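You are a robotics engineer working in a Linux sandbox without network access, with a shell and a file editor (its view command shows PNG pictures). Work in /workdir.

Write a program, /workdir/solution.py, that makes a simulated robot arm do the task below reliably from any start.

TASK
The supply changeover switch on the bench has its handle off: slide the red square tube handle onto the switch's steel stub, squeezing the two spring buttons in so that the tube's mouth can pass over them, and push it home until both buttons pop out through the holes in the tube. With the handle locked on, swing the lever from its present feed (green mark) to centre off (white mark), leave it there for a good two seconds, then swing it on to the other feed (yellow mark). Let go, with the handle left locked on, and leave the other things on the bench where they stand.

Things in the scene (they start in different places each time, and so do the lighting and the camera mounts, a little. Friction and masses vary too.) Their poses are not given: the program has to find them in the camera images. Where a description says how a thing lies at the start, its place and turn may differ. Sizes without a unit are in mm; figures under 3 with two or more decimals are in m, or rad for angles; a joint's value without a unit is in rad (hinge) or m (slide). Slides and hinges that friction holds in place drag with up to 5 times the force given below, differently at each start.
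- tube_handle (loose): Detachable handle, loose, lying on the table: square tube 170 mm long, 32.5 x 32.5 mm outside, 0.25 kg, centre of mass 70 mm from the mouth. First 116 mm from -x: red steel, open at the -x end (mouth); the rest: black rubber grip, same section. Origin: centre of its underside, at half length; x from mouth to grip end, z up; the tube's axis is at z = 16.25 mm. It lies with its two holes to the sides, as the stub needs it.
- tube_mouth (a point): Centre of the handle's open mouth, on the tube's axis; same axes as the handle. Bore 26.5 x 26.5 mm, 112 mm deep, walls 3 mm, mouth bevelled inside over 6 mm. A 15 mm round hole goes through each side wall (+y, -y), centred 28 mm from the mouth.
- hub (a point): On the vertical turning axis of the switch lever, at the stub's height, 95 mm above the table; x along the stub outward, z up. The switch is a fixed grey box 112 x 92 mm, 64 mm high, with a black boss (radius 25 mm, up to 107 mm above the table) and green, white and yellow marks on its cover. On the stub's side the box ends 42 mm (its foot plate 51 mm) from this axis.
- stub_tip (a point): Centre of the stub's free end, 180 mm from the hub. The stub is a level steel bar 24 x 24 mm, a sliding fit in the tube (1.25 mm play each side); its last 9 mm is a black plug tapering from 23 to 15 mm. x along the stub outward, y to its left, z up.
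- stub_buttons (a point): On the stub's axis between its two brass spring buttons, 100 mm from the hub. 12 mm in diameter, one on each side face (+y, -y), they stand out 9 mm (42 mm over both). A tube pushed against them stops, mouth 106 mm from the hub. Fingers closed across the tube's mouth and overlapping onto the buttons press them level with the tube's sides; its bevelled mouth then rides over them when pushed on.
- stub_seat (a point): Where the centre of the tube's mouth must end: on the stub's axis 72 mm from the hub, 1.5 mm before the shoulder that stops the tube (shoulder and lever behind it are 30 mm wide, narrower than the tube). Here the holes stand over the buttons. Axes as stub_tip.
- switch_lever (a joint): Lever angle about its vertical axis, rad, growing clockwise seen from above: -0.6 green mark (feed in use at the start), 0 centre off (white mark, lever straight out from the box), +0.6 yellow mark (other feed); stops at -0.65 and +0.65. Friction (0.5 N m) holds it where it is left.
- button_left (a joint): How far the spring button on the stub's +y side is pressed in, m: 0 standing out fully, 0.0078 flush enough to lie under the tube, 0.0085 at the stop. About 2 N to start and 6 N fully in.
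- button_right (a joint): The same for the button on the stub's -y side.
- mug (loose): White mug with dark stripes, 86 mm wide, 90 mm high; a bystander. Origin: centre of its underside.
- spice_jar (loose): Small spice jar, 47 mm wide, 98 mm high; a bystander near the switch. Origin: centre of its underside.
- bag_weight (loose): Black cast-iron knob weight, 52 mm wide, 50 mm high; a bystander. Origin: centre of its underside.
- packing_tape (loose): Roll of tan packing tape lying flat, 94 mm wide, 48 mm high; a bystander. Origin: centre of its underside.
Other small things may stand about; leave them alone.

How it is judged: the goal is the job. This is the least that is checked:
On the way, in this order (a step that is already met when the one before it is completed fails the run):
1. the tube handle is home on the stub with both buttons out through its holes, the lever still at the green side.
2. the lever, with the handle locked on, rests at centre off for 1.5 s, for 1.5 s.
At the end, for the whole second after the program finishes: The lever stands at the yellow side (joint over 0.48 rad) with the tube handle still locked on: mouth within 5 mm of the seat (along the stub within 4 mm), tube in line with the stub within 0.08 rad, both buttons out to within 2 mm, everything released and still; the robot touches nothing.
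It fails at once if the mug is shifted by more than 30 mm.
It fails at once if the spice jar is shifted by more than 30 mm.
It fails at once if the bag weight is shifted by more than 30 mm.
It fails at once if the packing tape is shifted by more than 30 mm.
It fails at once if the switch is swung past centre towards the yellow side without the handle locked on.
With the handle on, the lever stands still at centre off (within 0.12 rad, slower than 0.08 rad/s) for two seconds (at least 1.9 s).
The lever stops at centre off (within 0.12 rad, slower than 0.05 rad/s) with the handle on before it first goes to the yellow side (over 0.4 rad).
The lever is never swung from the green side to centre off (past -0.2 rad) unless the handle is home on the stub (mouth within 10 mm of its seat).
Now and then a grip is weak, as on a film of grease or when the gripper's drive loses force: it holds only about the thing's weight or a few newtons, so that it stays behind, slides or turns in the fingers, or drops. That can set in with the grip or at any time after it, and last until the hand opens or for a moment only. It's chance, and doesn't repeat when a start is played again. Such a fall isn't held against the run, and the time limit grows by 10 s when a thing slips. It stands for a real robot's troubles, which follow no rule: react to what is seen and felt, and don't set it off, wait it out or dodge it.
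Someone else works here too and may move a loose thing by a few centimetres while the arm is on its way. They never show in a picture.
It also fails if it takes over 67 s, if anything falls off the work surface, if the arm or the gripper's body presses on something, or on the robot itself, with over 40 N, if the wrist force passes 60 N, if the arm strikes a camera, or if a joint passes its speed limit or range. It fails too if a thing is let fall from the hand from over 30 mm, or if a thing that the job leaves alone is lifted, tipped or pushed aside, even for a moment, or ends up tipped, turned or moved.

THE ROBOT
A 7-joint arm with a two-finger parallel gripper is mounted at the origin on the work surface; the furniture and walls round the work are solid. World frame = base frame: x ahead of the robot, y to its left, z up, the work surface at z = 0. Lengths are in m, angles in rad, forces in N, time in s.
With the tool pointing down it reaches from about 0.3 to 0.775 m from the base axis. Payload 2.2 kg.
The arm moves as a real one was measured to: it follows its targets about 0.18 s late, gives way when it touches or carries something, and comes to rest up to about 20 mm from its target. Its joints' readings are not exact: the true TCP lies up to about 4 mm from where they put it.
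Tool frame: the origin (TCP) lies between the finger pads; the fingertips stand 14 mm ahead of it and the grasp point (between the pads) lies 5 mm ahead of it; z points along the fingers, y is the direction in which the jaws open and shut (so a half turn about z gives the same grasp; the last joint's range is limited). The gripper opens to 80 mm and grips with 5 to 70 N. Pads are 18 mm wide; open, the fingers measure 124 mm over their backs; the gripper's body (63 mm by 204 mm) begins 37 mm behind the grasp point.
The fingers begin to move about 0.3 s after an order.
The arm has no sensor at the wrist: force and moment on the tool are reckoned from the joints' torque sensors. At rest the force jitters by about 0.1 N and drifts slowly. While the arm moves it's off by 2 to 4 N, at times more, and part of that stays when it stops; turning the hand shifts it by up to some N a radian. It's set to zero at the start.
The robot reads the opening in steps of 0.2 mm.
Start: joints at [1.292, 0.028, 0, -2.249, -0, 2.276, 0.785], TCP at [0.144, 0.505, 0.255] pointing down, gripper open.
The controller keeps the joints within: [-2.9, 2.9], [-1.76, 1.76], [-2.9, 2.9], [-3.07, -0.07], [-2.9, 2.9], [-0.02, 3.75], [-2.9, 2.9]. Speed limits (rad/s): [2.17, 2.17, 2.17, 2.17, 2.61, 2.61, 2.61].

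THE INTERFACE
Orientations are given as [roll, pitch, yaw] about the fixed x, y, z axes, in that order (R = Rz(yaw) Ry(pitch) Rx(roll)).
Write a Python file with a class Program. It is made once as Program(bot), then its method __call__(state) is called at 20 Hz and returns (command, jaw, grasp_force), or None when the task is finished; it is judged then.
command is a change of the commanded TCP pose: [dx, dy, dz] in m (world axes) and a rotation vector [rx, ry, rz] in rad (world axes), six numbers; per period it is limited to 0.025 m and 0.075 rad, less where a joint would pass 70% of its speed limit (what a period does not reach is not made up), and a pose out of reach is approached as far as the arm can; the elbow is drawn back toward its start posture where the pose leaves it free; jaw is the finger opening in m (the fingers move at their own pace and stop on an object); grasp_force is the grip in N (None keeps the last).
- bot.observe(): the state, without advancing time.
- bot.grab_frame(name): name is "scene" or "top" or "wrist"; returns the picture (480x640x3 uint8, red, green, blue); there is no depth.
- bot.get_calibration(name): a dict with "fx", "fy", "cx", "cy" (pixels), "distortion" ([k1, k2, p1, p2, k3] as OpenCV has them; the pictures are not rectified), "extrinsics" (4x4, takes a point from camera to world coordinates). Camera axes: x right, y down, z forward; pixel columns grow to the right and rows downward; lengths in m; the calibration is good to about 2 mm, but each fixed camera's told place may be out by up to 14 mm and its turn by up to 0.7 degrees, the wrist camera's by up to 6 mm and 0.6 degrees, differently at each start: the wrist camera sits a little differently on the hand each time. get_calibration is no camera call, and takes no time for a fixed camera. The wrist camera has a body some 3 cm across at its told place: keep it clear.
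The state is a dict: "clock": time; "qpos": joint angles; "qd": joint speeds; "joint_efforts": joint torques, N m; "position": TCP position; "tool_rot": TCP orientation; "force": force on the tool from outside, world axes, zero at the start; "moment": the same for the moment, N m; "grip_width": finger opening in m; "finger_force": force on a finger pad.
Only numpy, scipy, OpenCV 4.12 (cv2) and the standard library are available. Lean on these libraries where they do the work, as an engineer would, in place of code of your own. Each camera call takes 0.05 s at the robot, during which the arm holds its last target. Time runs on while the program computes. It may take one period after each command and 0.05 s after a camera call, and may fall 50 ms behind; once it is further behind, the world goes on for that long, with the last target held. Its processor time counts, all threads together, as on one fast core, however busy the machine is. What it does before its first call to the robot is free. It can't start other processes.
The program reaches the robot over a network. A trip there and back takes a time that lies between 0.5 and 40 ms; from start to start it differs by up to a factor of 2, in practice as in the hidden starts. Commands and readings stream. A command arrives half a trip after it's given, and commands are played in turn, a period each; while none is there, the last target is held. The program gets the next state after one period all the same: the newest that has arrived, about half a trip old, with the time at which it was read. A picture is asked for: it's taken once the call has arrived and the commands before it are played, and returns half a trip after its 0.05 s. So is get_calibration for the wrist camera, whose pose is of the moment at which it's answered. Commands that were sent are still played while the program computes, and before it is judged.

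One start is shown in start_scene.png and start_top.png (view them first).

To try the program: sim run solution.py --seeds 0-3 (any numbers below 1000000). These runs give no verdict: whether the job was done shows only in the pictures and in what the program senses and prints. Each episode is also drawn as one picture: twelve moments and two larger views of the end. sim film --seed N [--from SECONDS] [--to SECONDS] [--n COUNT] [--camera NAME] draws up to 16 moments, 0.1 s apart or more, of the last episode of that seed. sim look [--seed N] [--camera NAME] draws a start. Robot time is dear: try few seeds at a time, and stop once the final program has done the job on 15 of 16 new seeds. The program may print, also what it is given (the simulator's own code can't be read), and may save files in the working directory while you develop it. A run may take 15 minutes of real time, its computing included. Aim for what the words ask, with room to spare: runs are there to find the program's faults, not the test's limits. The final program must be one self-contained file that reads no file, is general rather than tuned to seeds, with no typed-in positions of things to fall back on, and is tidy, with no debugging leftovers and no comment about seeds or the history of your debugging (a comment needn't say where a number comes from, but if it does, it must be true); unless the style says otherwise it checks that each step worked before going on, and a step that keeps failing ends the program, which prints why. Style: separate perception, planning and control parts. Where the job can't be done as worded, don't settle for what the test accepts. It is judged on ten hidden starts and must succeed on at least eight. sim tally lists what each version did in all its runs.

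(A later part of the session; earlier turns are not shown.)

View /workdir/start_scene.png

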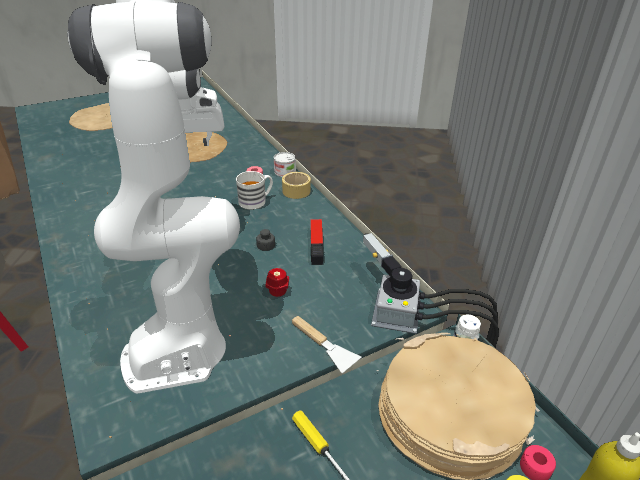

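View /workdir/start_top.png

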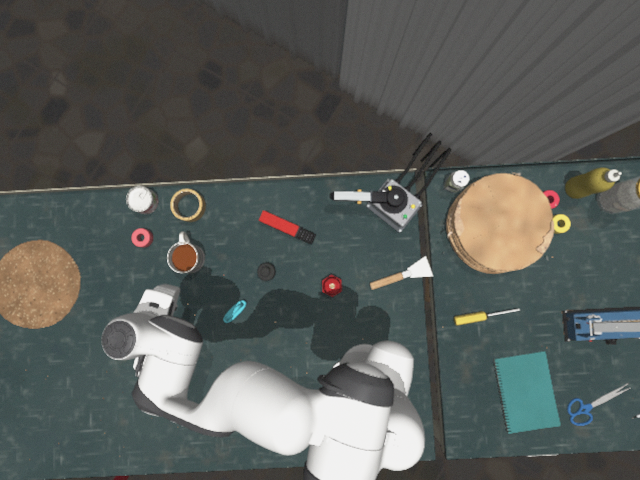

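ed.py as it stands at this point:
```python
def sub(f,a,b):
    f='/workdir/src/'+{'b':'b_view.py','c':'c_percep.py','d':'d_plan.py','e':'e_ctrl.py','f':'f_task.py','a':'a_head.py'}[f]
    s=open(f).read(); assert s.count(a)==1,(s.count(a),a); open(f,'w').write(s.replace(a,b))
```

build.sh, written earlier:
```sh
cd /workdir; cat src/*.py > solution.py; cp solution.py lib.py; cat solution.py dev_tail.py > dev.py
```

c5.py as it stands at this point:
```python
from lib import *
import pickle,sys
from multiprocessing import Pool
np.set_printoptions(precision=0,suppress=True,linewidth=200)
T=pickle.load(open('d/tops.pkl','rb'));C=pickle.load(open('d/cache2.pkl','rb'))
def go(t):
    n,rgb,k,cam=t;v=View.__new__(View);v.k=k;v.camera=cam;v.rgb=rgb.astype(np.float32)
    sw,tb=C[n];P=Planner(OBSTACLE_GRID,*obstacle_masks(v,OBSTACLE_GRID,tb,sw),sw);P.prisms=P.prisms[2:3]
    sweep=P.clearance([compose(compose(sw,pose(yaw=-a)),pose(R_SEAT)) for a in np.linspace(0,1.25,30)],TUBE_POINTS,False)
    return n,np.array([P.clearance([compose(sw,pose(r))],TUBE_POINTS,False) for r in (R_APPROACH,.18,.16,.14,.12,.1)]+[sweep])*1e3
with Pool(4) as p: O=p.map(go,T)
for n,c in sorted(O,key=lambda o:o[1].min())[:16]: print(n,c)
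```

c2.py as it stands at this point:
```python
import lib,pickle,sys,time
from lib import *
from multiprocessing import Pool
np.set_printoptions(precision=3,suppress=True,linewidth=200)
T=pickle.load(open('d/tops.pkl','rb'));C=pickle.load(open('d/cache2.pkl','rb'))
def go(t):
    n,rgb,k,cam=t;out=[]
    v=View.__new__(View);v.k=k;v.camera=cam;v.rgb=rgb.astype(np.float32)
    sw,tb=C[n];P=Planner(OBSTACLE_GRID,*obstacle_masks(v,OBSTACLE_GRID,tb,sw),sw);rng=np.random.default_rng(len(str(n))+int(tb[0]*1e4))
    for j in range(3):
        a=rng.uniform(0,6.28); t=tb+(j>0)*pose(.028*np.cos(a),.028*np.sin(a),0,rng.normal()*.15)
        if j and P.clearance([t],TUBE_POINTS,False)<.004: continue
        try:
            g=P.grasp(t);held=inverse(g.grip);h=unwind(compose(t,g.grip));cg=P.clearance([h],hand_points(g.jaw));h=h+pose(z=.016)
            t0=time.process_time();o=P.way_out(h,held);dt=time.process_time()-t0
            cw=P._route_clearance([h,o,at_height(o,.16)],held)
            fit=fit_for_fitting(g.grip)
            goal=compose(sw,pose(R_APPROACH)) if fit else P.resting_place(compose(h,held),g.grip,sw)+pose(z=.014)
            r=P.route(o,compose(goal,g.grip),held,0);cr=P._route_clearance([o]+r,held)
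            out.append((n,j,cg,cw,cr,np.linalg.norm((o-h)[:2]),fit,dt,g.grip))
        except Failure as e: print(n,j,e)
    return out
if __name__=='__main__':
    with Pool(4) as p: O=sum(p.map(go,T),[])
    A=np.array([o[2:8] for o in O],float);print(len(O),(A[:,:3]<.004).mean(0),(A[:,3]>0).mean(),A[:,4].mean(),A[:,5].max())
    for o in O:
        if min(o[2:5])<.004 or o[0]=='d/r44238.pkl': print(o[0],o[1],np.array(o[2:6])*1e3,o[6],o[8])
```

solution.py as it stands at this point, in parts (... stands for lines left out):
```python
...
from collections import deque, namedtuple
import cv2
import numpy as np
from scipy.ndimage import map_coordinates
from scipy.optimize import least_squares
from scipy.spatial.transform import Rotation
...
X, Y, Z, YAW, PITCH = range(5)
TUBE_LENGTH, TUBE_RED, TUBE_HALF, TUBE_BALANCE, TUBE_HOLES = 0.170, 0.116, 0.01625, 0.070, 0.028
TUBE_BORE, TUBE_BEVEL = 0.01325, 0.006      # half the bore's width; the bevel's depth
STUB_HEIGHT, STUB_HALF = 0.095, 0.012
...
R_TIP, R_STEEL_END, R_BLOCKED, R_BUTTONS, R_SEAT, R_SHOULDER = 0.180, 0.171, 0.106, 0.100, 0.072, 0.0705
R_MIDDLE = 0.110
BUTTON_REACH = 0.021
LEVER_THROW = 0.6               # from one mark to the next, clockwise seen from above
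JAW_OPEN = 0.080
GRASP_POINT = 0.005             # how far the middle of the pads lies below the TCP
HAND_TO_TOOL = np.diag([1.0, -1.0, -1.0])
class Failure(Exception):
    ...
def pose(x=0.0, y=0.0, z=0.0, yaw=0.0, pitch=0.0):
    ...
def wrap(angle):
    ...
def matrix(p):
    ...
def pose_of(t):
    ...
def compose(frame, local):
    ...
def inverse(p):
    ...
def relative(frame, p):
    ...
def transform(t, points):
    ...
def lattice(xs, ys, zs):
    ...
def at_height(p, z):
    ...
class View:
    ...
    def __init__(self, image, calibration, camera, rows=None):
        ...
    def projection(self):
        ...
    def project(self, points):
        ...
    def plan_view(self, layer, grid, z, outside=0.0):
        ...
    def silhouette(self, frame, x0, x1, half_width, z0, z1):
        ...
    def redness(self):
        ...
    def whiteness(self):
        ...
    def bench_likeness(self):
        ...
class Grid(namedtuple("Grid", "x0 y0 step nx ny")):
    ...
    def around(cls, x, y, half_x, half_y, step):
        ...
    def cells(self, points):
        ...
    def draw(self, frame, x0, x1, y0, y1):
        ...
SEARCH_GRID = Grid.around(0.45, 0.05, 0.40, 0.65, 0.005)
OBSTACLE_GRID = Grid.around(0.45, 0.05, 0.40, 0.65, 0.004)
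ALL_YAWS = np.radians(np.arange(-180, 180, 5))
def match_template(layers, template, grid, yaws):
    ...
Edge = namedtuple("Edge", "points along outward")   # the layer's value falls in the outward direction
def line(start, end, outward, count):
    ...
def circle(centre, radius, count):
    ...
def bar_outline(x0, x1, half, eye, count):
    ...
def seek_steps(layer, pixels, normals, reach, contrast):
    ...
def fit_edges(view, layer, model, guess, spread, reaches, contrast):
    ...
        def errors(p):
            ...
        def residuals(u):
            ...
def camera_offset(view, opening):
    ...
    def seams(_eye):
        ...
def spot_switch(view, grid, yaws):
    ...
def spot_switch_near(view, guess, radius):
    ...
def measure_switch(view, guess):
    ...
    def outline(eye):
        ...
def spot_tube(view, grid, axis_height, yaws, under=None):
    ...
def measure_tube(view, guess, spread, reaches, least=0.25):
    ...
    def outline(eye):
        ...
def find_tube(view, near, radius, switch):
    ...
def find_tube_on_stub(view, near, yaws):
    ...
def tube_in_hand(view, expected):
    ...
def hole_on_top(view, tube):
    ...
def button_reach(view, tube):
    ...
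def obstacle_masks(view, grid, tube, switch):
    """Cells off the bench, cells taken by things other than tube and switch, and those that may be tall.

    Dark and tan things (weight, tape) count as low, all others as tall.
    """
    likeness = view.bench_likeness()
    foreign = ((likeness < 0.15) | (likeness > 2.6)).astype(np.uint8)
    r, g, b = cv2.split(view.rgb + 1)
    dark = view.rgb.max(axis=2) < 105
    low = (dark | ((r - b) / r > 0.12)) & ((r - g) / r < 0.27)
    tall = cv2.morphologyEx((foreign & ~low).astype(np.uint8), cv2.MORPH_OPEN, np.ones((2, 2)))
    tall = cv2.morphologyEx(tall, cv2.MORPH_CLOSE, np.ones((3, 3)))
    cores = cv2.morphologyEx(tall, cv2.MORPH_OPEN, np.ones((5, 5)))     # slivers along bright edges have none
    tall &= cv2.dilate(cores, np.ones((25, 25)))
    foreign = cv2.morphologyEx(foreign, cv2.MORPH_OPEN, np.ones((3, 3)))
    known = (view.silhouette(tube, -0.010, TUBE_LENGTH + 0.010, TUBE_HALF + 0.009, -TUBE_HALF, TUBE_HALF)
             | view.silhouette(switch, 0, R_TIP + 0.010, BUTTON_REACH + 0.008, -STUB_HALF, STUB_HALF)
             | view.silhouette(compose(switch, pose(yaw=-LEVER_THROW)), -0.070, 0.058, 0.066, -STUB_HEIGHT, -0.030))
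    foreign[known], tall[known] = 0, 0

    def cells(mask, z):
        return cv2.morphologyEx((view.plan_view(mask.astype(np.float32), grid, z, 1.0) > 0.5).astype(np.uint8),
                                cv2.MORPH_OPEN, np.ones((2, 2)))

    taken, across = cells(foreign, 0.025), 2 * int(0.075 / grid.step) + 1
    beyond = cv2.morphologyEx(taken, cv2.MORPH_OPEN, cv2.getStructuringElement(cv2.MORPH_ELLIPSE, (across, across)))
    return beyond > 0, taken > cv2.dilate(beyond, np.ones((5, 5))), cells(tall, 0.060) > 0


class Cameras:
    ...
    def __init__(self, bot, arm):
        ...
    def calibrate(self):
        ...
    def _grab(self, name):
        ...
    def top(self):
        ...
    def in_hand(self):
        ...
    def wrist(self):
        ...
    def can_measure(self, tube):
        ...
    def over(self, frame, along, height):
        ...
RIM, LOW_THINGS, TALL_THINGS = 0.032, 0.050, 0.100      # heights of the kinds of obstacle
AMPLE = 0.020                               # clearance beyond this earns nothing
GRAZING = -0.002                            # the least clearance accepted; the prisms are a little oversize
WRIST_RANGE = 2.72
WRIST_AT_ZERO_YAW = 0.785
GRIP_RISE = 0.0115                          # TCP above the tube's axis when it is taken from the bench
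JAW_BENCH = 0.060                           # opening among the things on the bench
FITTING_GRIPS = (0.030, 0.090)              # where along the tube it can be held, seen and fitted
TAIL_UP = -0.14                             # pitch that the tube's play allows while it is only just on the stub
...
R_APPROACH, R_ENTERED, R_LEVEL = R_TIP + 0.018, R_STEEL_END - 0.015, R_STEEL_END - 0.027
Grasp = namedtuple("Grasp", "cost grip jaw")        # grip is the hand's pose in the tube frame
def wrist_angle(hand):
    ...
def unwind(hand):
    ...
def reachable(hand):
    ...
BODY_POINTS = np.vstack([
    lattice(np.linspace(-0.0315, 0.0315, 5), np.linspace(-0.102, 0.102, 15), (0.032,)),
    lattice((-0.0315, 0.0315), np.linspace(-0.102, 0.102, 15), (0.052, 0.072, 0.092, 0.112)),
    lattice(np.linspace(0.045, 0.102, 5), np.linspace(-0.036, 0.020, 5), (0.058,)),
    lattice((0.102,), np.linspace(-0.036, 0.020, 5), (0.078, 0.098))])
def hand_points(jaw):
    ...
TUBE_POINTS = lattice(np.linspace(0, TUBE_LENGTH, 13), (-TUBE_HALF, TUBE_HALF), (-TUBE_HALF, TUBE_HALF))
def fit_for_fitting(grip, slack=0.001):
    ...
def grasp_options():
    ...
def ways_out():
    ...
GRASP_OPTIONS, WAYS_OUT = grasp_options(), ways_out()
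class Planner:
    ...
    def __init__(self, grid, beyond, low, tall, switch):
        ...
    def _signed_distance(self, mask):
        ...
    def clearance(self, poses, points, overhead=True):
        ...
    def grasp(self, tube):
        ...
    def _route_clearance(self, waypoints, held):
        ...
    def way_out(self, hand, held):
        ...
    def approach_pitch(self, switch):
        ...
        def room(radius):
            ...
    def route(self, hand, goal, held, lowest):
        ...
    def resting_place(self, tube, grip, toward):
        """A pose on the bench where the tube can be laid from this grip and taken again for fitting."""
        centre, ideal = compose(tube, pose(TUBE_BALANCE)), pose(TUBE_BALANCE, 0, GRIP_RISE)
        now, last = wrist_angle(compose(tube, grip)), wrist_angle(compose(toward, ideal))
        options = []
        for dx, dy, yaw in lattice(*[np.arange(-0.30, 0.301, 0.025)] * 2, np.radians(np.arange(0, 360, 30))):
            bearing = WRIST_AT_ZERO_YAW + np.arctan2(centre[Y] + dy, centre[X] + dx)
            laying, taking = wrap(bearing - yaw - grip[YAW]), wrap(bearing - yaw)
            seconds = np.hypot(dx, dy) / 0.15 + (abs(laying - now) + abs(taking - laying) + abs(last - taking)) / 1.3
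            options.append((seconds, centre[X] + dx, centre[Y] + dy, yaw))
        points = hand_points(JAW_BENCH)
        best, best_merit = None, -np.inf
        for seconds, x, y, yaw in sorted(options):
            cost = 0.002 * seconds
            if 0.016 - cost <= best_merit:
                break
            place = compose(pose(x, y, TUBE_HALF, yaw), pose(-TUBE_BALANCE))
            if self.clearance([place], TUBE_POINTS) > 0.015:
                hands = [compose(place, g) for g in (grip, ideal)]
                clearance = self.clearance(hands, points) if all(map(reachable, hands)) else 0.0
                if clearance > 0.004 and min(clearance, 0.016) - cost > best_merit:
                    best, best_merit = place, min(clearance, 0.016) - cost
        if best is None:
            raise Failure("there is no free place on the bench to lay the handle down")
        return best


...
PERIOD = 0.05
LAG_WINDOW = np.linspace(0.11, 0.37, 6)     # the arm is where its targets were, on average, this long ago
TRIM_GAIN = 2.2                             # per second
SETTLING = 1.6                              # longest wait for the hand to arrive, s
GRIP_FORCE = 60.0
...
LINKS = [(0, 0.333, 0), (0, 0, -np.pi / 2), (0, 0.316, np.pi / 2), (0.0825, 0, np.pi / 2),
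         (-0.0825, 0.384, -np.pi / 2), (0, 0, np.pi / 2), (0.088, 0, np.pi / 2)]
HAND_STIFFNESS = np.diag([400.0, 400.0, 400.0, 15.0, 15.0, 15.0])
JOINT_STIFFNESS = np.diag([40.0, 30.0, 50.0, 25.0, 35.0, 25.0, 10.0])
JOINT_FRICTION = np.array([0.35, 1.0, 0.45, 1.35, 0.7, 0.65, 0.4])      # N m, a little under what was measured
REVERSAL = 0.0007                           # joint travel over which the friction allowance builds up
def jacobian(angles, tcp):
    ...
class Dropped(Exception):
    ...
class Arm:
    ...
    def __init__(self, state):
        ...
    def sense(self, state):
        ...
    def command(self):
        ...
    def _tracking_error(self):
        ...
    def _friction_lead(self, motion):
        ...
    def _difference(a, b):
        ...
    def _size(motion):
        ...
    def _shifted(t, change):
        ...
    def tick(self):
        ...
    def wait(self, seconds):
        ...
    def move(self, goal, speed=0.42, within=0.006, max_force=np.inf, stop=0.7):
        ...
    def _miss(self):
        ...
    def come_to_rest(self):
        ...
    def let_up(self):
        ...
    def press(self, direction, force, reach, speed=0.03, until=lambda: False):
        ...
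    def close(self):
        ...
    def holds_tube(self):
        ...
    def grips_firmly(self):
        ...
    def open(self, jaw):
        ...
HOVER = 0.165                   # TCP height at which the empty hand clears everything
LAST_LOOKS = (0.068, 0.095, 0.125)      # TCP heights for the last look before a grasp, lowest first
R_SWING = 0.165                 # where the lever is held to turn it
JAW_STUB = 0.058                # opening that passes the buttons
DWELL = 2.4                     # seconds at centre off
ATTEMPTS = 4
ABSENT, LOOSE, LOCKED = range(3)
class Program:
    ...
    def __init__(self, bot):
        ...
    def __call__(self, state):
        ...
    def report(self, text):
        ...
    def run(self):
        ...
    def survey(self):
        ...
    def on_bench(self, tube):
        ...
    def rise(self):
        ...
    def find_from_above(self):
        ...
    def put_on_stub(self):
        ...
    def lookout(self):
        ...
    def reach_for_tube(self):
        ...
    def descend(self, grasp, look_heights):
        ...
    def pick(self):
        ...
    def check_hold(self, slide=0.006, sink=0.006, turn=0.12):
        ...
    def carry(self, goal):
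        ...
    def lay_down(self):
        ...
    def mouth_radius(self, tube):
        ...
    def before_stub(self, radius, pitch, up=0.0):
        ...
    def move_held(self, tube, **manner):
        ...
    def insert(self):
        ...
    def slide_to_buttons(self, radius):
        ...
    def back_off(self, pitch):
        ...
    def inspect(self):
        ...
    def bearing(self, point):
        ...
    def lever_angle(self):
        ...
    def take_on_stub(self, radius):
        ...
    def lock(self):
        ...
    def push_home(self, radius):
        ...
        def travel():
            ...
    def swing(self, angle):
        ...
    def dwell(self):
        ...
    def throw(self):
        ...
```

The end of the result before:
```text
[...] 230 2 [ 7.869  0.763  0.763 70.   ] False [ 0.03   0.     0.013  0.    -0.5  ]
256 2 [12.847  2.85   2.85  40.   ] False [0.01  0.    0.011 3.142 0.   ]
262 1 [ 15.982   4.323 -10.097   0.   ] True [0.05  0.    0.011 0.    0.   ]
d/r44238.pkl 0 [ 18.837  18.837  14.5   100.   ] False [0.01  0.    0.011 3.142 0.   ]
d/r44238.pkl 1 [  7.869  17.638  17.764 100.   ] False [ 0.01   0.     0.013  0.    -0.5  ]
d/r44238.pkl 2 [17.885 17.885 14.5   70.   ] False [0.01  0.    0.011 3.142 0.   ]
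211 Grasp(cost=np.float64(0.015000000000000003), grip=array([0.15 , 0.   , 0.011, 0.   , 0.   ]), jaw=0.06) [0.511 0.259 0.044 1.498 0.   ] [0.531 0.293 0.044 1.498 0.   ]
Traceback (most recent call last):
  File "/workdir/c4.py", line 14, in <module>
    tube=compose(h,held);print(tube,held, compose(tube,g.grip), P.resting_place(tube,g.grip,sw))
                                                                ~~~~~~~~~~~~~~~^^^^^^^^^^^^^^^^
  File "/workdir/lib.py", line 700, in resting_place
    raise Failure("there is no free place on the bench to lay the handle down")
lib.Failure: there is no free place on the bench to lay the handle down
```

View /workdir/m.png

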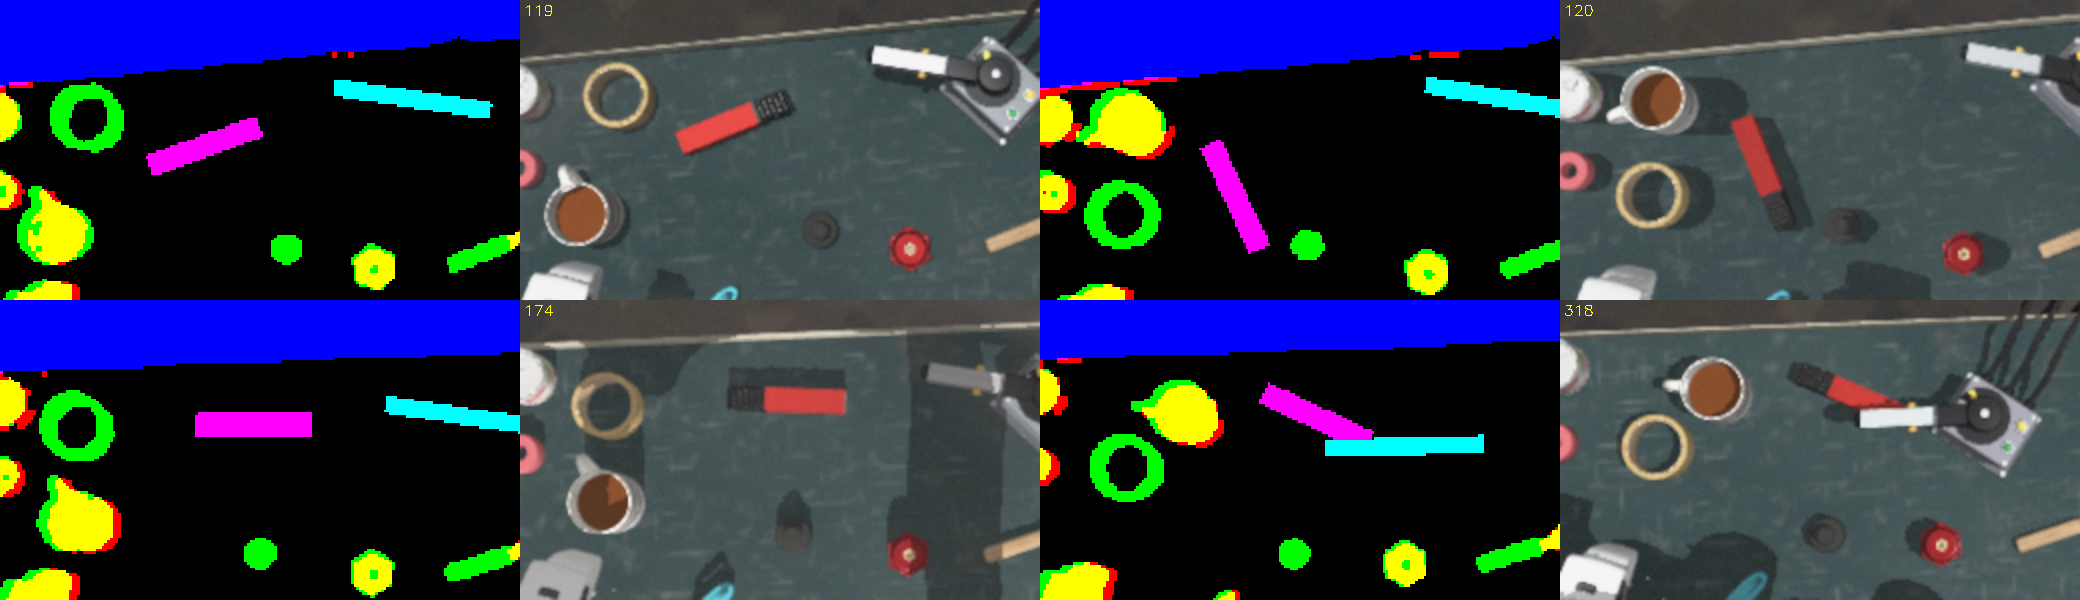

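```bash
cd /workdir && python3 - <<'E'
s=open('src/c_percep.py').read()
a=s.index('    known = ('); b=s.index('    def cells(mask')
s=s[:a]+'\n'+s[b:]
s=s.replace('''    likeness = view.bench_likeness()
    foreign = ((likeness < 0.15) | (likeness > 2.6)).astype(np.uint8)
''','''    known = (view.silhouette(tube, -0.010, TUBE_LENGTH + 0.010, TUBE_HALF + 0.009, -TUBE_HALF, TUBE_HALF)
             | view.silhouette(switch, 0, R_TIP + 0.010, BUTTON_REACH + 0.008, -STUB_HALF, STUB_HALF)
             | view.silhouette(compose(switch, pose(yaw=-LEVER_THROW)), -0.070, 0.058, 0.066, -STUB_HEIGHT, -0.030))
    likeness = view.bench_likeness()
    foreign = (((likeness < 0.15) | (likeness > 2.6)) & ~known).astype(np.uint8)
''')
open('src/c_percep.py','w').write(s)
E
sh build.sh; grep -n -A32 '^def obstacle_masks' solution.py; python3 c5.py | head -9
cat > c6.py <<'E'
from lib import *
import pickle
np.set_printoptions(precision=3,suppress=True,linewidth=200)
T={t[0]:t for t in pickle.load(open('d/tops.pkl','rb'))};C=pickle.load(open('d/cache2.pkl','rb'))
_,rgb,k,cam=T[211];v=View.__new__(View);v.k=k;v.camera=cam;v.rgb=rgb.astype(np.float32)
sw,tb=C[211];M=obstacle_masks(v,OBSTACLE_GRID,tb,sw);P=Planner(OBSTACLE_GRID,*M,sw)
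grip=pose(.15,0,.0115);R=[]
for x,y,yaw in lattice(np.arange(.2,.7,.025),np.arange(-.2,.7,.025),np.radians(np.arange(0,360,30))):
    place=compose(pose(x,y,TUBE_HALF,yaw),pose(-.07));c=P.clearance([place],TUBE_POINTS)
    if c>.005:
        h=[compose(place,g) for g in (grip,pose(.07,0,.0115))];R.append((x,y,yaw,c,all(map(reachable,h)),P.clearance(h,hand_points(.06))))
R=np.array(R);print(len(R),R[:,4].sum());R=R[R[:,4]>0];print(R[np.argsort(-np.minimum(R[:,3],R[:,5]))][:12])
im=np.dstack([m*255 for m in M]).astype(np.uint8);cv2.imwrite('m.png',cv2.resize(im,None,fx=2,fy=2,interpolation=0))
E
python3 c6.py
```

```text
419:def obstacle_masks(view, grid, tube, switch):
420-    """Cells off the bench, cells taken by things other than tube and switch, and those that may be tall.
421-
422-    Dark and tan things (weight, tape) count as low, all others as tall.
423-    """
424-    known = (view.silhouette(tube, -0.010, TUBE_LENGTH + 0.010, TUBE_HALF + 0.009, -TUBE_HALF, TUBE_HALF)
425-             | view.silhouette(switch, 0, R_TIP + 0.010, BUTTON_REACH + 0.008, -STUB_HALF, STUB_HALF)
426-             | view.silhouette(compose(switch, pose(yaw=-LEVER_THROW)), -0.070, 0.058, 0.066, -STUB_HEIGHT, -0.030))
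427-    likeness = view.bench_likeness()
428-    foreign = (((likeness < 0.15) | (likeness > 2.6)) & ~known).astype(np.uint8)
429-    r, g, b = cv2.split(view.rgb + 1)
430-    dark = view.rgb.max(axis=2) < 105
431-    low = (dark | ((r - b) / r > 0.12)) & ((r - g) / r < 0.27)
432-    tall = cv2.morphologyEx((foreign & ~low).astype(np.uint8), cv2.MORPH_OPEN, np.ones((2, 2)))
433-    tall = cv2.morphologyEx(tall, cv2.MORPH_CLOSE, np.ones((3, 3)))
434-    cores = cv2.morphologyEx(tall, cv2.MORPH_OPEN, np.ones((5, 5)))     # slivers along bright edges have none
435-    tall &= cv2.dilate(cores, np.ones((25, 25)))
436-    foreign = cv2.morphologyEx(foreign, cv2.MORPH_OPEN, np.ones((3, 3)))
437-
438-    def cells(mask, z):
439-        return cv2.morphologyEx((view.plan_view(mask.astype(np.float32), grid, z, 1.0) > 0.5).astype(np.uint8),
440-                                cv2.MORPH_OPEN, np.ones((2, 2)))
441-
442-    taken, across = cells(foreign, 0.025), 2 * int(0.075 / grid.step) + 1
443-    beyond = cv2.morphologyEx(taken, cv2.MORPH_OPEN, cv2.getStructuringElement(cv2.MORPH_ELLIPSE, (across, across)))
444-    return beyond > 0, taken > cv2.dilate(beyond, np.ones((5, 5))), cells(tall, 0.060) > 0
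445-
446-
447-class Cameras:
448-    """Takes pictures and poses them in the frame of the joint readings."""
449-
450-    def __init__(self, bot, arm):
451-        self.bot, self.arm = bot, arm
256 [-25. -11.   3.  16.  20.  20.  20.]
160 [-21. -19. -18.  -8.  10.  20.  20.]
262 [-10.  -0.   7.  20.  20.  20.  20.]
170 [-7.  2. 15. 20. 20. 20. 20.]
318 [-7. -6.  7. 20. 20. 20. 20.]
120 [20. 20. 20. 20. 20. 20. -3.]
136 [ 1. 15. 20. 20. 20. 20. 20.]
174 [20. 20. 20. 20. 20. 20.  6.]
241 [ 8.  8. 11. 20. 20. 20. 20.]
851 537.0
[[0.525 0.3   2.094 0.01  1.    0.009]
 [0.45  0.325 0.    0.017 1.    0.007]
 [0.475 0.35  5.236 0.006 1.    0.007]
 [0.475 0.275 1.047 0.005 1.    0.011]
 [0.525 0.25  1.571 0.02  1.    0.004]
 [0.475 0.375 5.236 0.007 1.    0.003]
 [0.225 0.225 2.094 0.015 1.    0.002]
 [0.225 0.225 2.618 0.02  1.    0.001]
 [0.475 0.275 0.524 0.01  1.    0.   ]
 [0.2   0.225 2.094 0.02  1.    0.   ]
 [0.525 0.275 1.571 0.02  1.    0.   ]
 [0.525 0.3   1.571 0.02  1.    0.   ]]
```

```bash
cd /workdir && python3 - <<'E'
from ed import sub
sub('d','''            if self.clearance([place], TUBE_POINTS) > 0.015:
                hands = [compose(place, g) for g in (grip, ideal)]
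                clearance = self.clearance(hands, points) if all(map(reachable, hands)) else 0.0
''','''            clearance = self.clearance([place], TUBE_POINTS)
            if clearance > 0.008:
                hands = [compose(place, g) for g in (grip, ideal)]
                clearance = min(clearance, self.clearance(hands, points)) if all(map(reachable, hands)) else 0.0
''')
E
sh build.sh; sed -i 's/t0=time.process_time();o=P.way_out(h,held);dt=time.process_time()-t0/t0=time.process_time();o=P.way_out(h,held)/; s/r=P.route(o,compose(goal,g.grip),held,0);/dt=time.process_time()-t0;r=P.route(o,compose(goal,g.grip),held,0);/; s/goal=compose(sw,pose(R_APPROACH)) if/goal=compose(sw,pose(R_APPROACH,pitch=P.approach_pitch(sw))) if/' c2.py; python3 c2.py
for s in 3003 5256 5170 5318; do sim run dev.py --seeds $s > o$s.txt 2>&1 & done; wait; cat o3003.txt o5256.txt o5170.txt o5318.txt
```

```text
241 0 there is no room for the hand anywhere along the handle
241 1 there is no room for the hand anywhere along the handle
11 1 there is no room for the hand anywhere along the handle
194 0 there is no room for the hand anywhere along the handle
194 2 there is no room for the hand anywhere along the handle
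160 1 something tall stands in line with the stub, where the handle has to be
d/r82590.pkl 1 there is no room for the hand anywhere along the handle
d/r82593.pkl 1 there is no room for the hand anywhere along the handle
936 [0.005 0.005 0.009] 0.08226495726495726 0.6613247863247863 0.8496944339999999
17 1 [0.339 3.793 3.793 0.   ] False [ 0.11   0.     0.012  0.    -0.25 ]
56 1 [1.594 9.342 9.342 0.   ] True [0.07  0.    0.011 0.    0.   ]
117 2 [  1.575   2.6     4.552 100.   ] False [0.165 0.    0.011 0.    0.   ]
144 1 [-0.5    1.093  1.093  0.   ] False [0.05  0.    0.011 3.142 0.   ]
170 0 [4.158 4.158 1.309 0.   ] True [0.08  0.    0.011 0.    0.   ]
170 1 [5.637 5.637 1.309 0.   ] True [0.04  0.    0.011 0.    0.   ]
170 2 [12.906 12.906  1.309  0.   ] True [0.03  0.    0.011 0.    0.   ]
230 2 [ 7.869  0.763  0.763 70.   ] False [ 0.03   0.     0.013  0.    -0.5  ]
241 2 [2.924 4.418 4.418 0.   ] False [0.16  0.    0.012 0.    0.25 ]
256 2 [12.847  2.85   2.85  40.   ] False [0.01  0.    0.011 3.142 0.   ]
262 1 [15.982  4.323  0.558  0.   ] True [0.05  0.    0.011 0.    0.   ]
d/r44238.pkl 0 [ 18.837  18.837  14.5   100.   ] False [0.01  0.    0.011 3.142 0.   ]
d/r44238.pkl 1 [  7.869  17.638  17.764 100.   ] False [ 0.01   0.     0.013  0.    -0.5  ]
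d/r44238.pkl 2 [17.885 17.885 14.5   70.   ] False [0.01  0.    0.011 3.142 0.   ]
seed 3003: ran (51.77 s, 2.02 s of it while the program computed)
  peaks (forces smoothed over 0.04 s; joint_speed as a share of its limit): {'wrist_N': 10.21, 'joint_speed': 0.61}
  printed:
     12.7 s  laying the handle down to take a better hold of it
     38.4 s  mouth 72.5 mm from the hub, lever at -0.61 rad, brass out to 21.3 and 21.3 mm
     46.2 s  rested at centre off (-0.00 rad)
     50.3 s  mouth 74.2 mm from the hub, lever at +0.58 rad, brass out to 20.3 and 22.0 mm
     50.3 s  done: lever at the yellow mark, handle locked on
    key 44226 mount [ 84.4 -15.3  77.6] bench_z -1.5 shift [-3. -3.  0.]
seed 3003 drawn, picture: /workdir/pics/film_71_3003.png
1 run
seed 5256: ran (58.13 s, 2.5 s of it while the program computed)
  peaks (forces smoothed over 0.04 s; joint_speed as a share of its limit): {'wrist_N': 10.63, 'joint_speed': 0.61}; upsets: ['tube_handle was moved 31 mm at 2.5 s']
  printed:
     11.7 s  laying the handle down to take a better hold of it
     25.6 s  the fingers have no good hold of the handle
     45.3 s  mouth 72.9 mm from the hub, lever at -0.60 rad, brass out to 21.5 and 21.3 mm
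     52.6 s  rested at centre off (-0.00 rad)
     56.6 s  mouth 74.1 mm from the hub, lever at +0.58 rad, brass out to 20.5 and 22.3 mm
     56.6 s  done: lever at the yellow mark, handle locked on
    key 93584 mount [ 79.4 -18.2  74.5] bench_z -1.0 shift [19. -2.  0.]
seed 5256 drawn, picture: /workdir/pics/film_69_5256.png
1 run
seed 5170: ran (14.1 s, 1.47 s of it while the program computed)
  peaks (forces smoothed over 0.04 s; joint_speed as a share of its limit): {'wrist_N': 3.25, 'joint_speed': 0.46}
  printed:
     12.7 s  giving up: there is no way to lift the handle out from where it lies
    key 84931 mount [ 78.5 -17.1  76.7] bench_z -0.9 shift [15.  1.  0.]
seed 5170 drawn, picture: /workdir/pics/film_72_5170.png
1 run
seed 5318: ran (12.67 s, 1.5 s of it while the program computed)
  peaks (forces smoothed over 0.04 s; joint_speed as a share of its limit): {'wrist_N': 1.76, 'joint_speed': 0.45}
  printed:
     11.3 s  giving up: the wrist camera cannot make out the stub or the fingers
    key 35036 mount [ 83.5 -16.7  81.7] bench_z 0.0 shift [0. 0. 0.]
seed 5318 drawn, picture: /workdir/pics/film_70_5318.png
1 run
```

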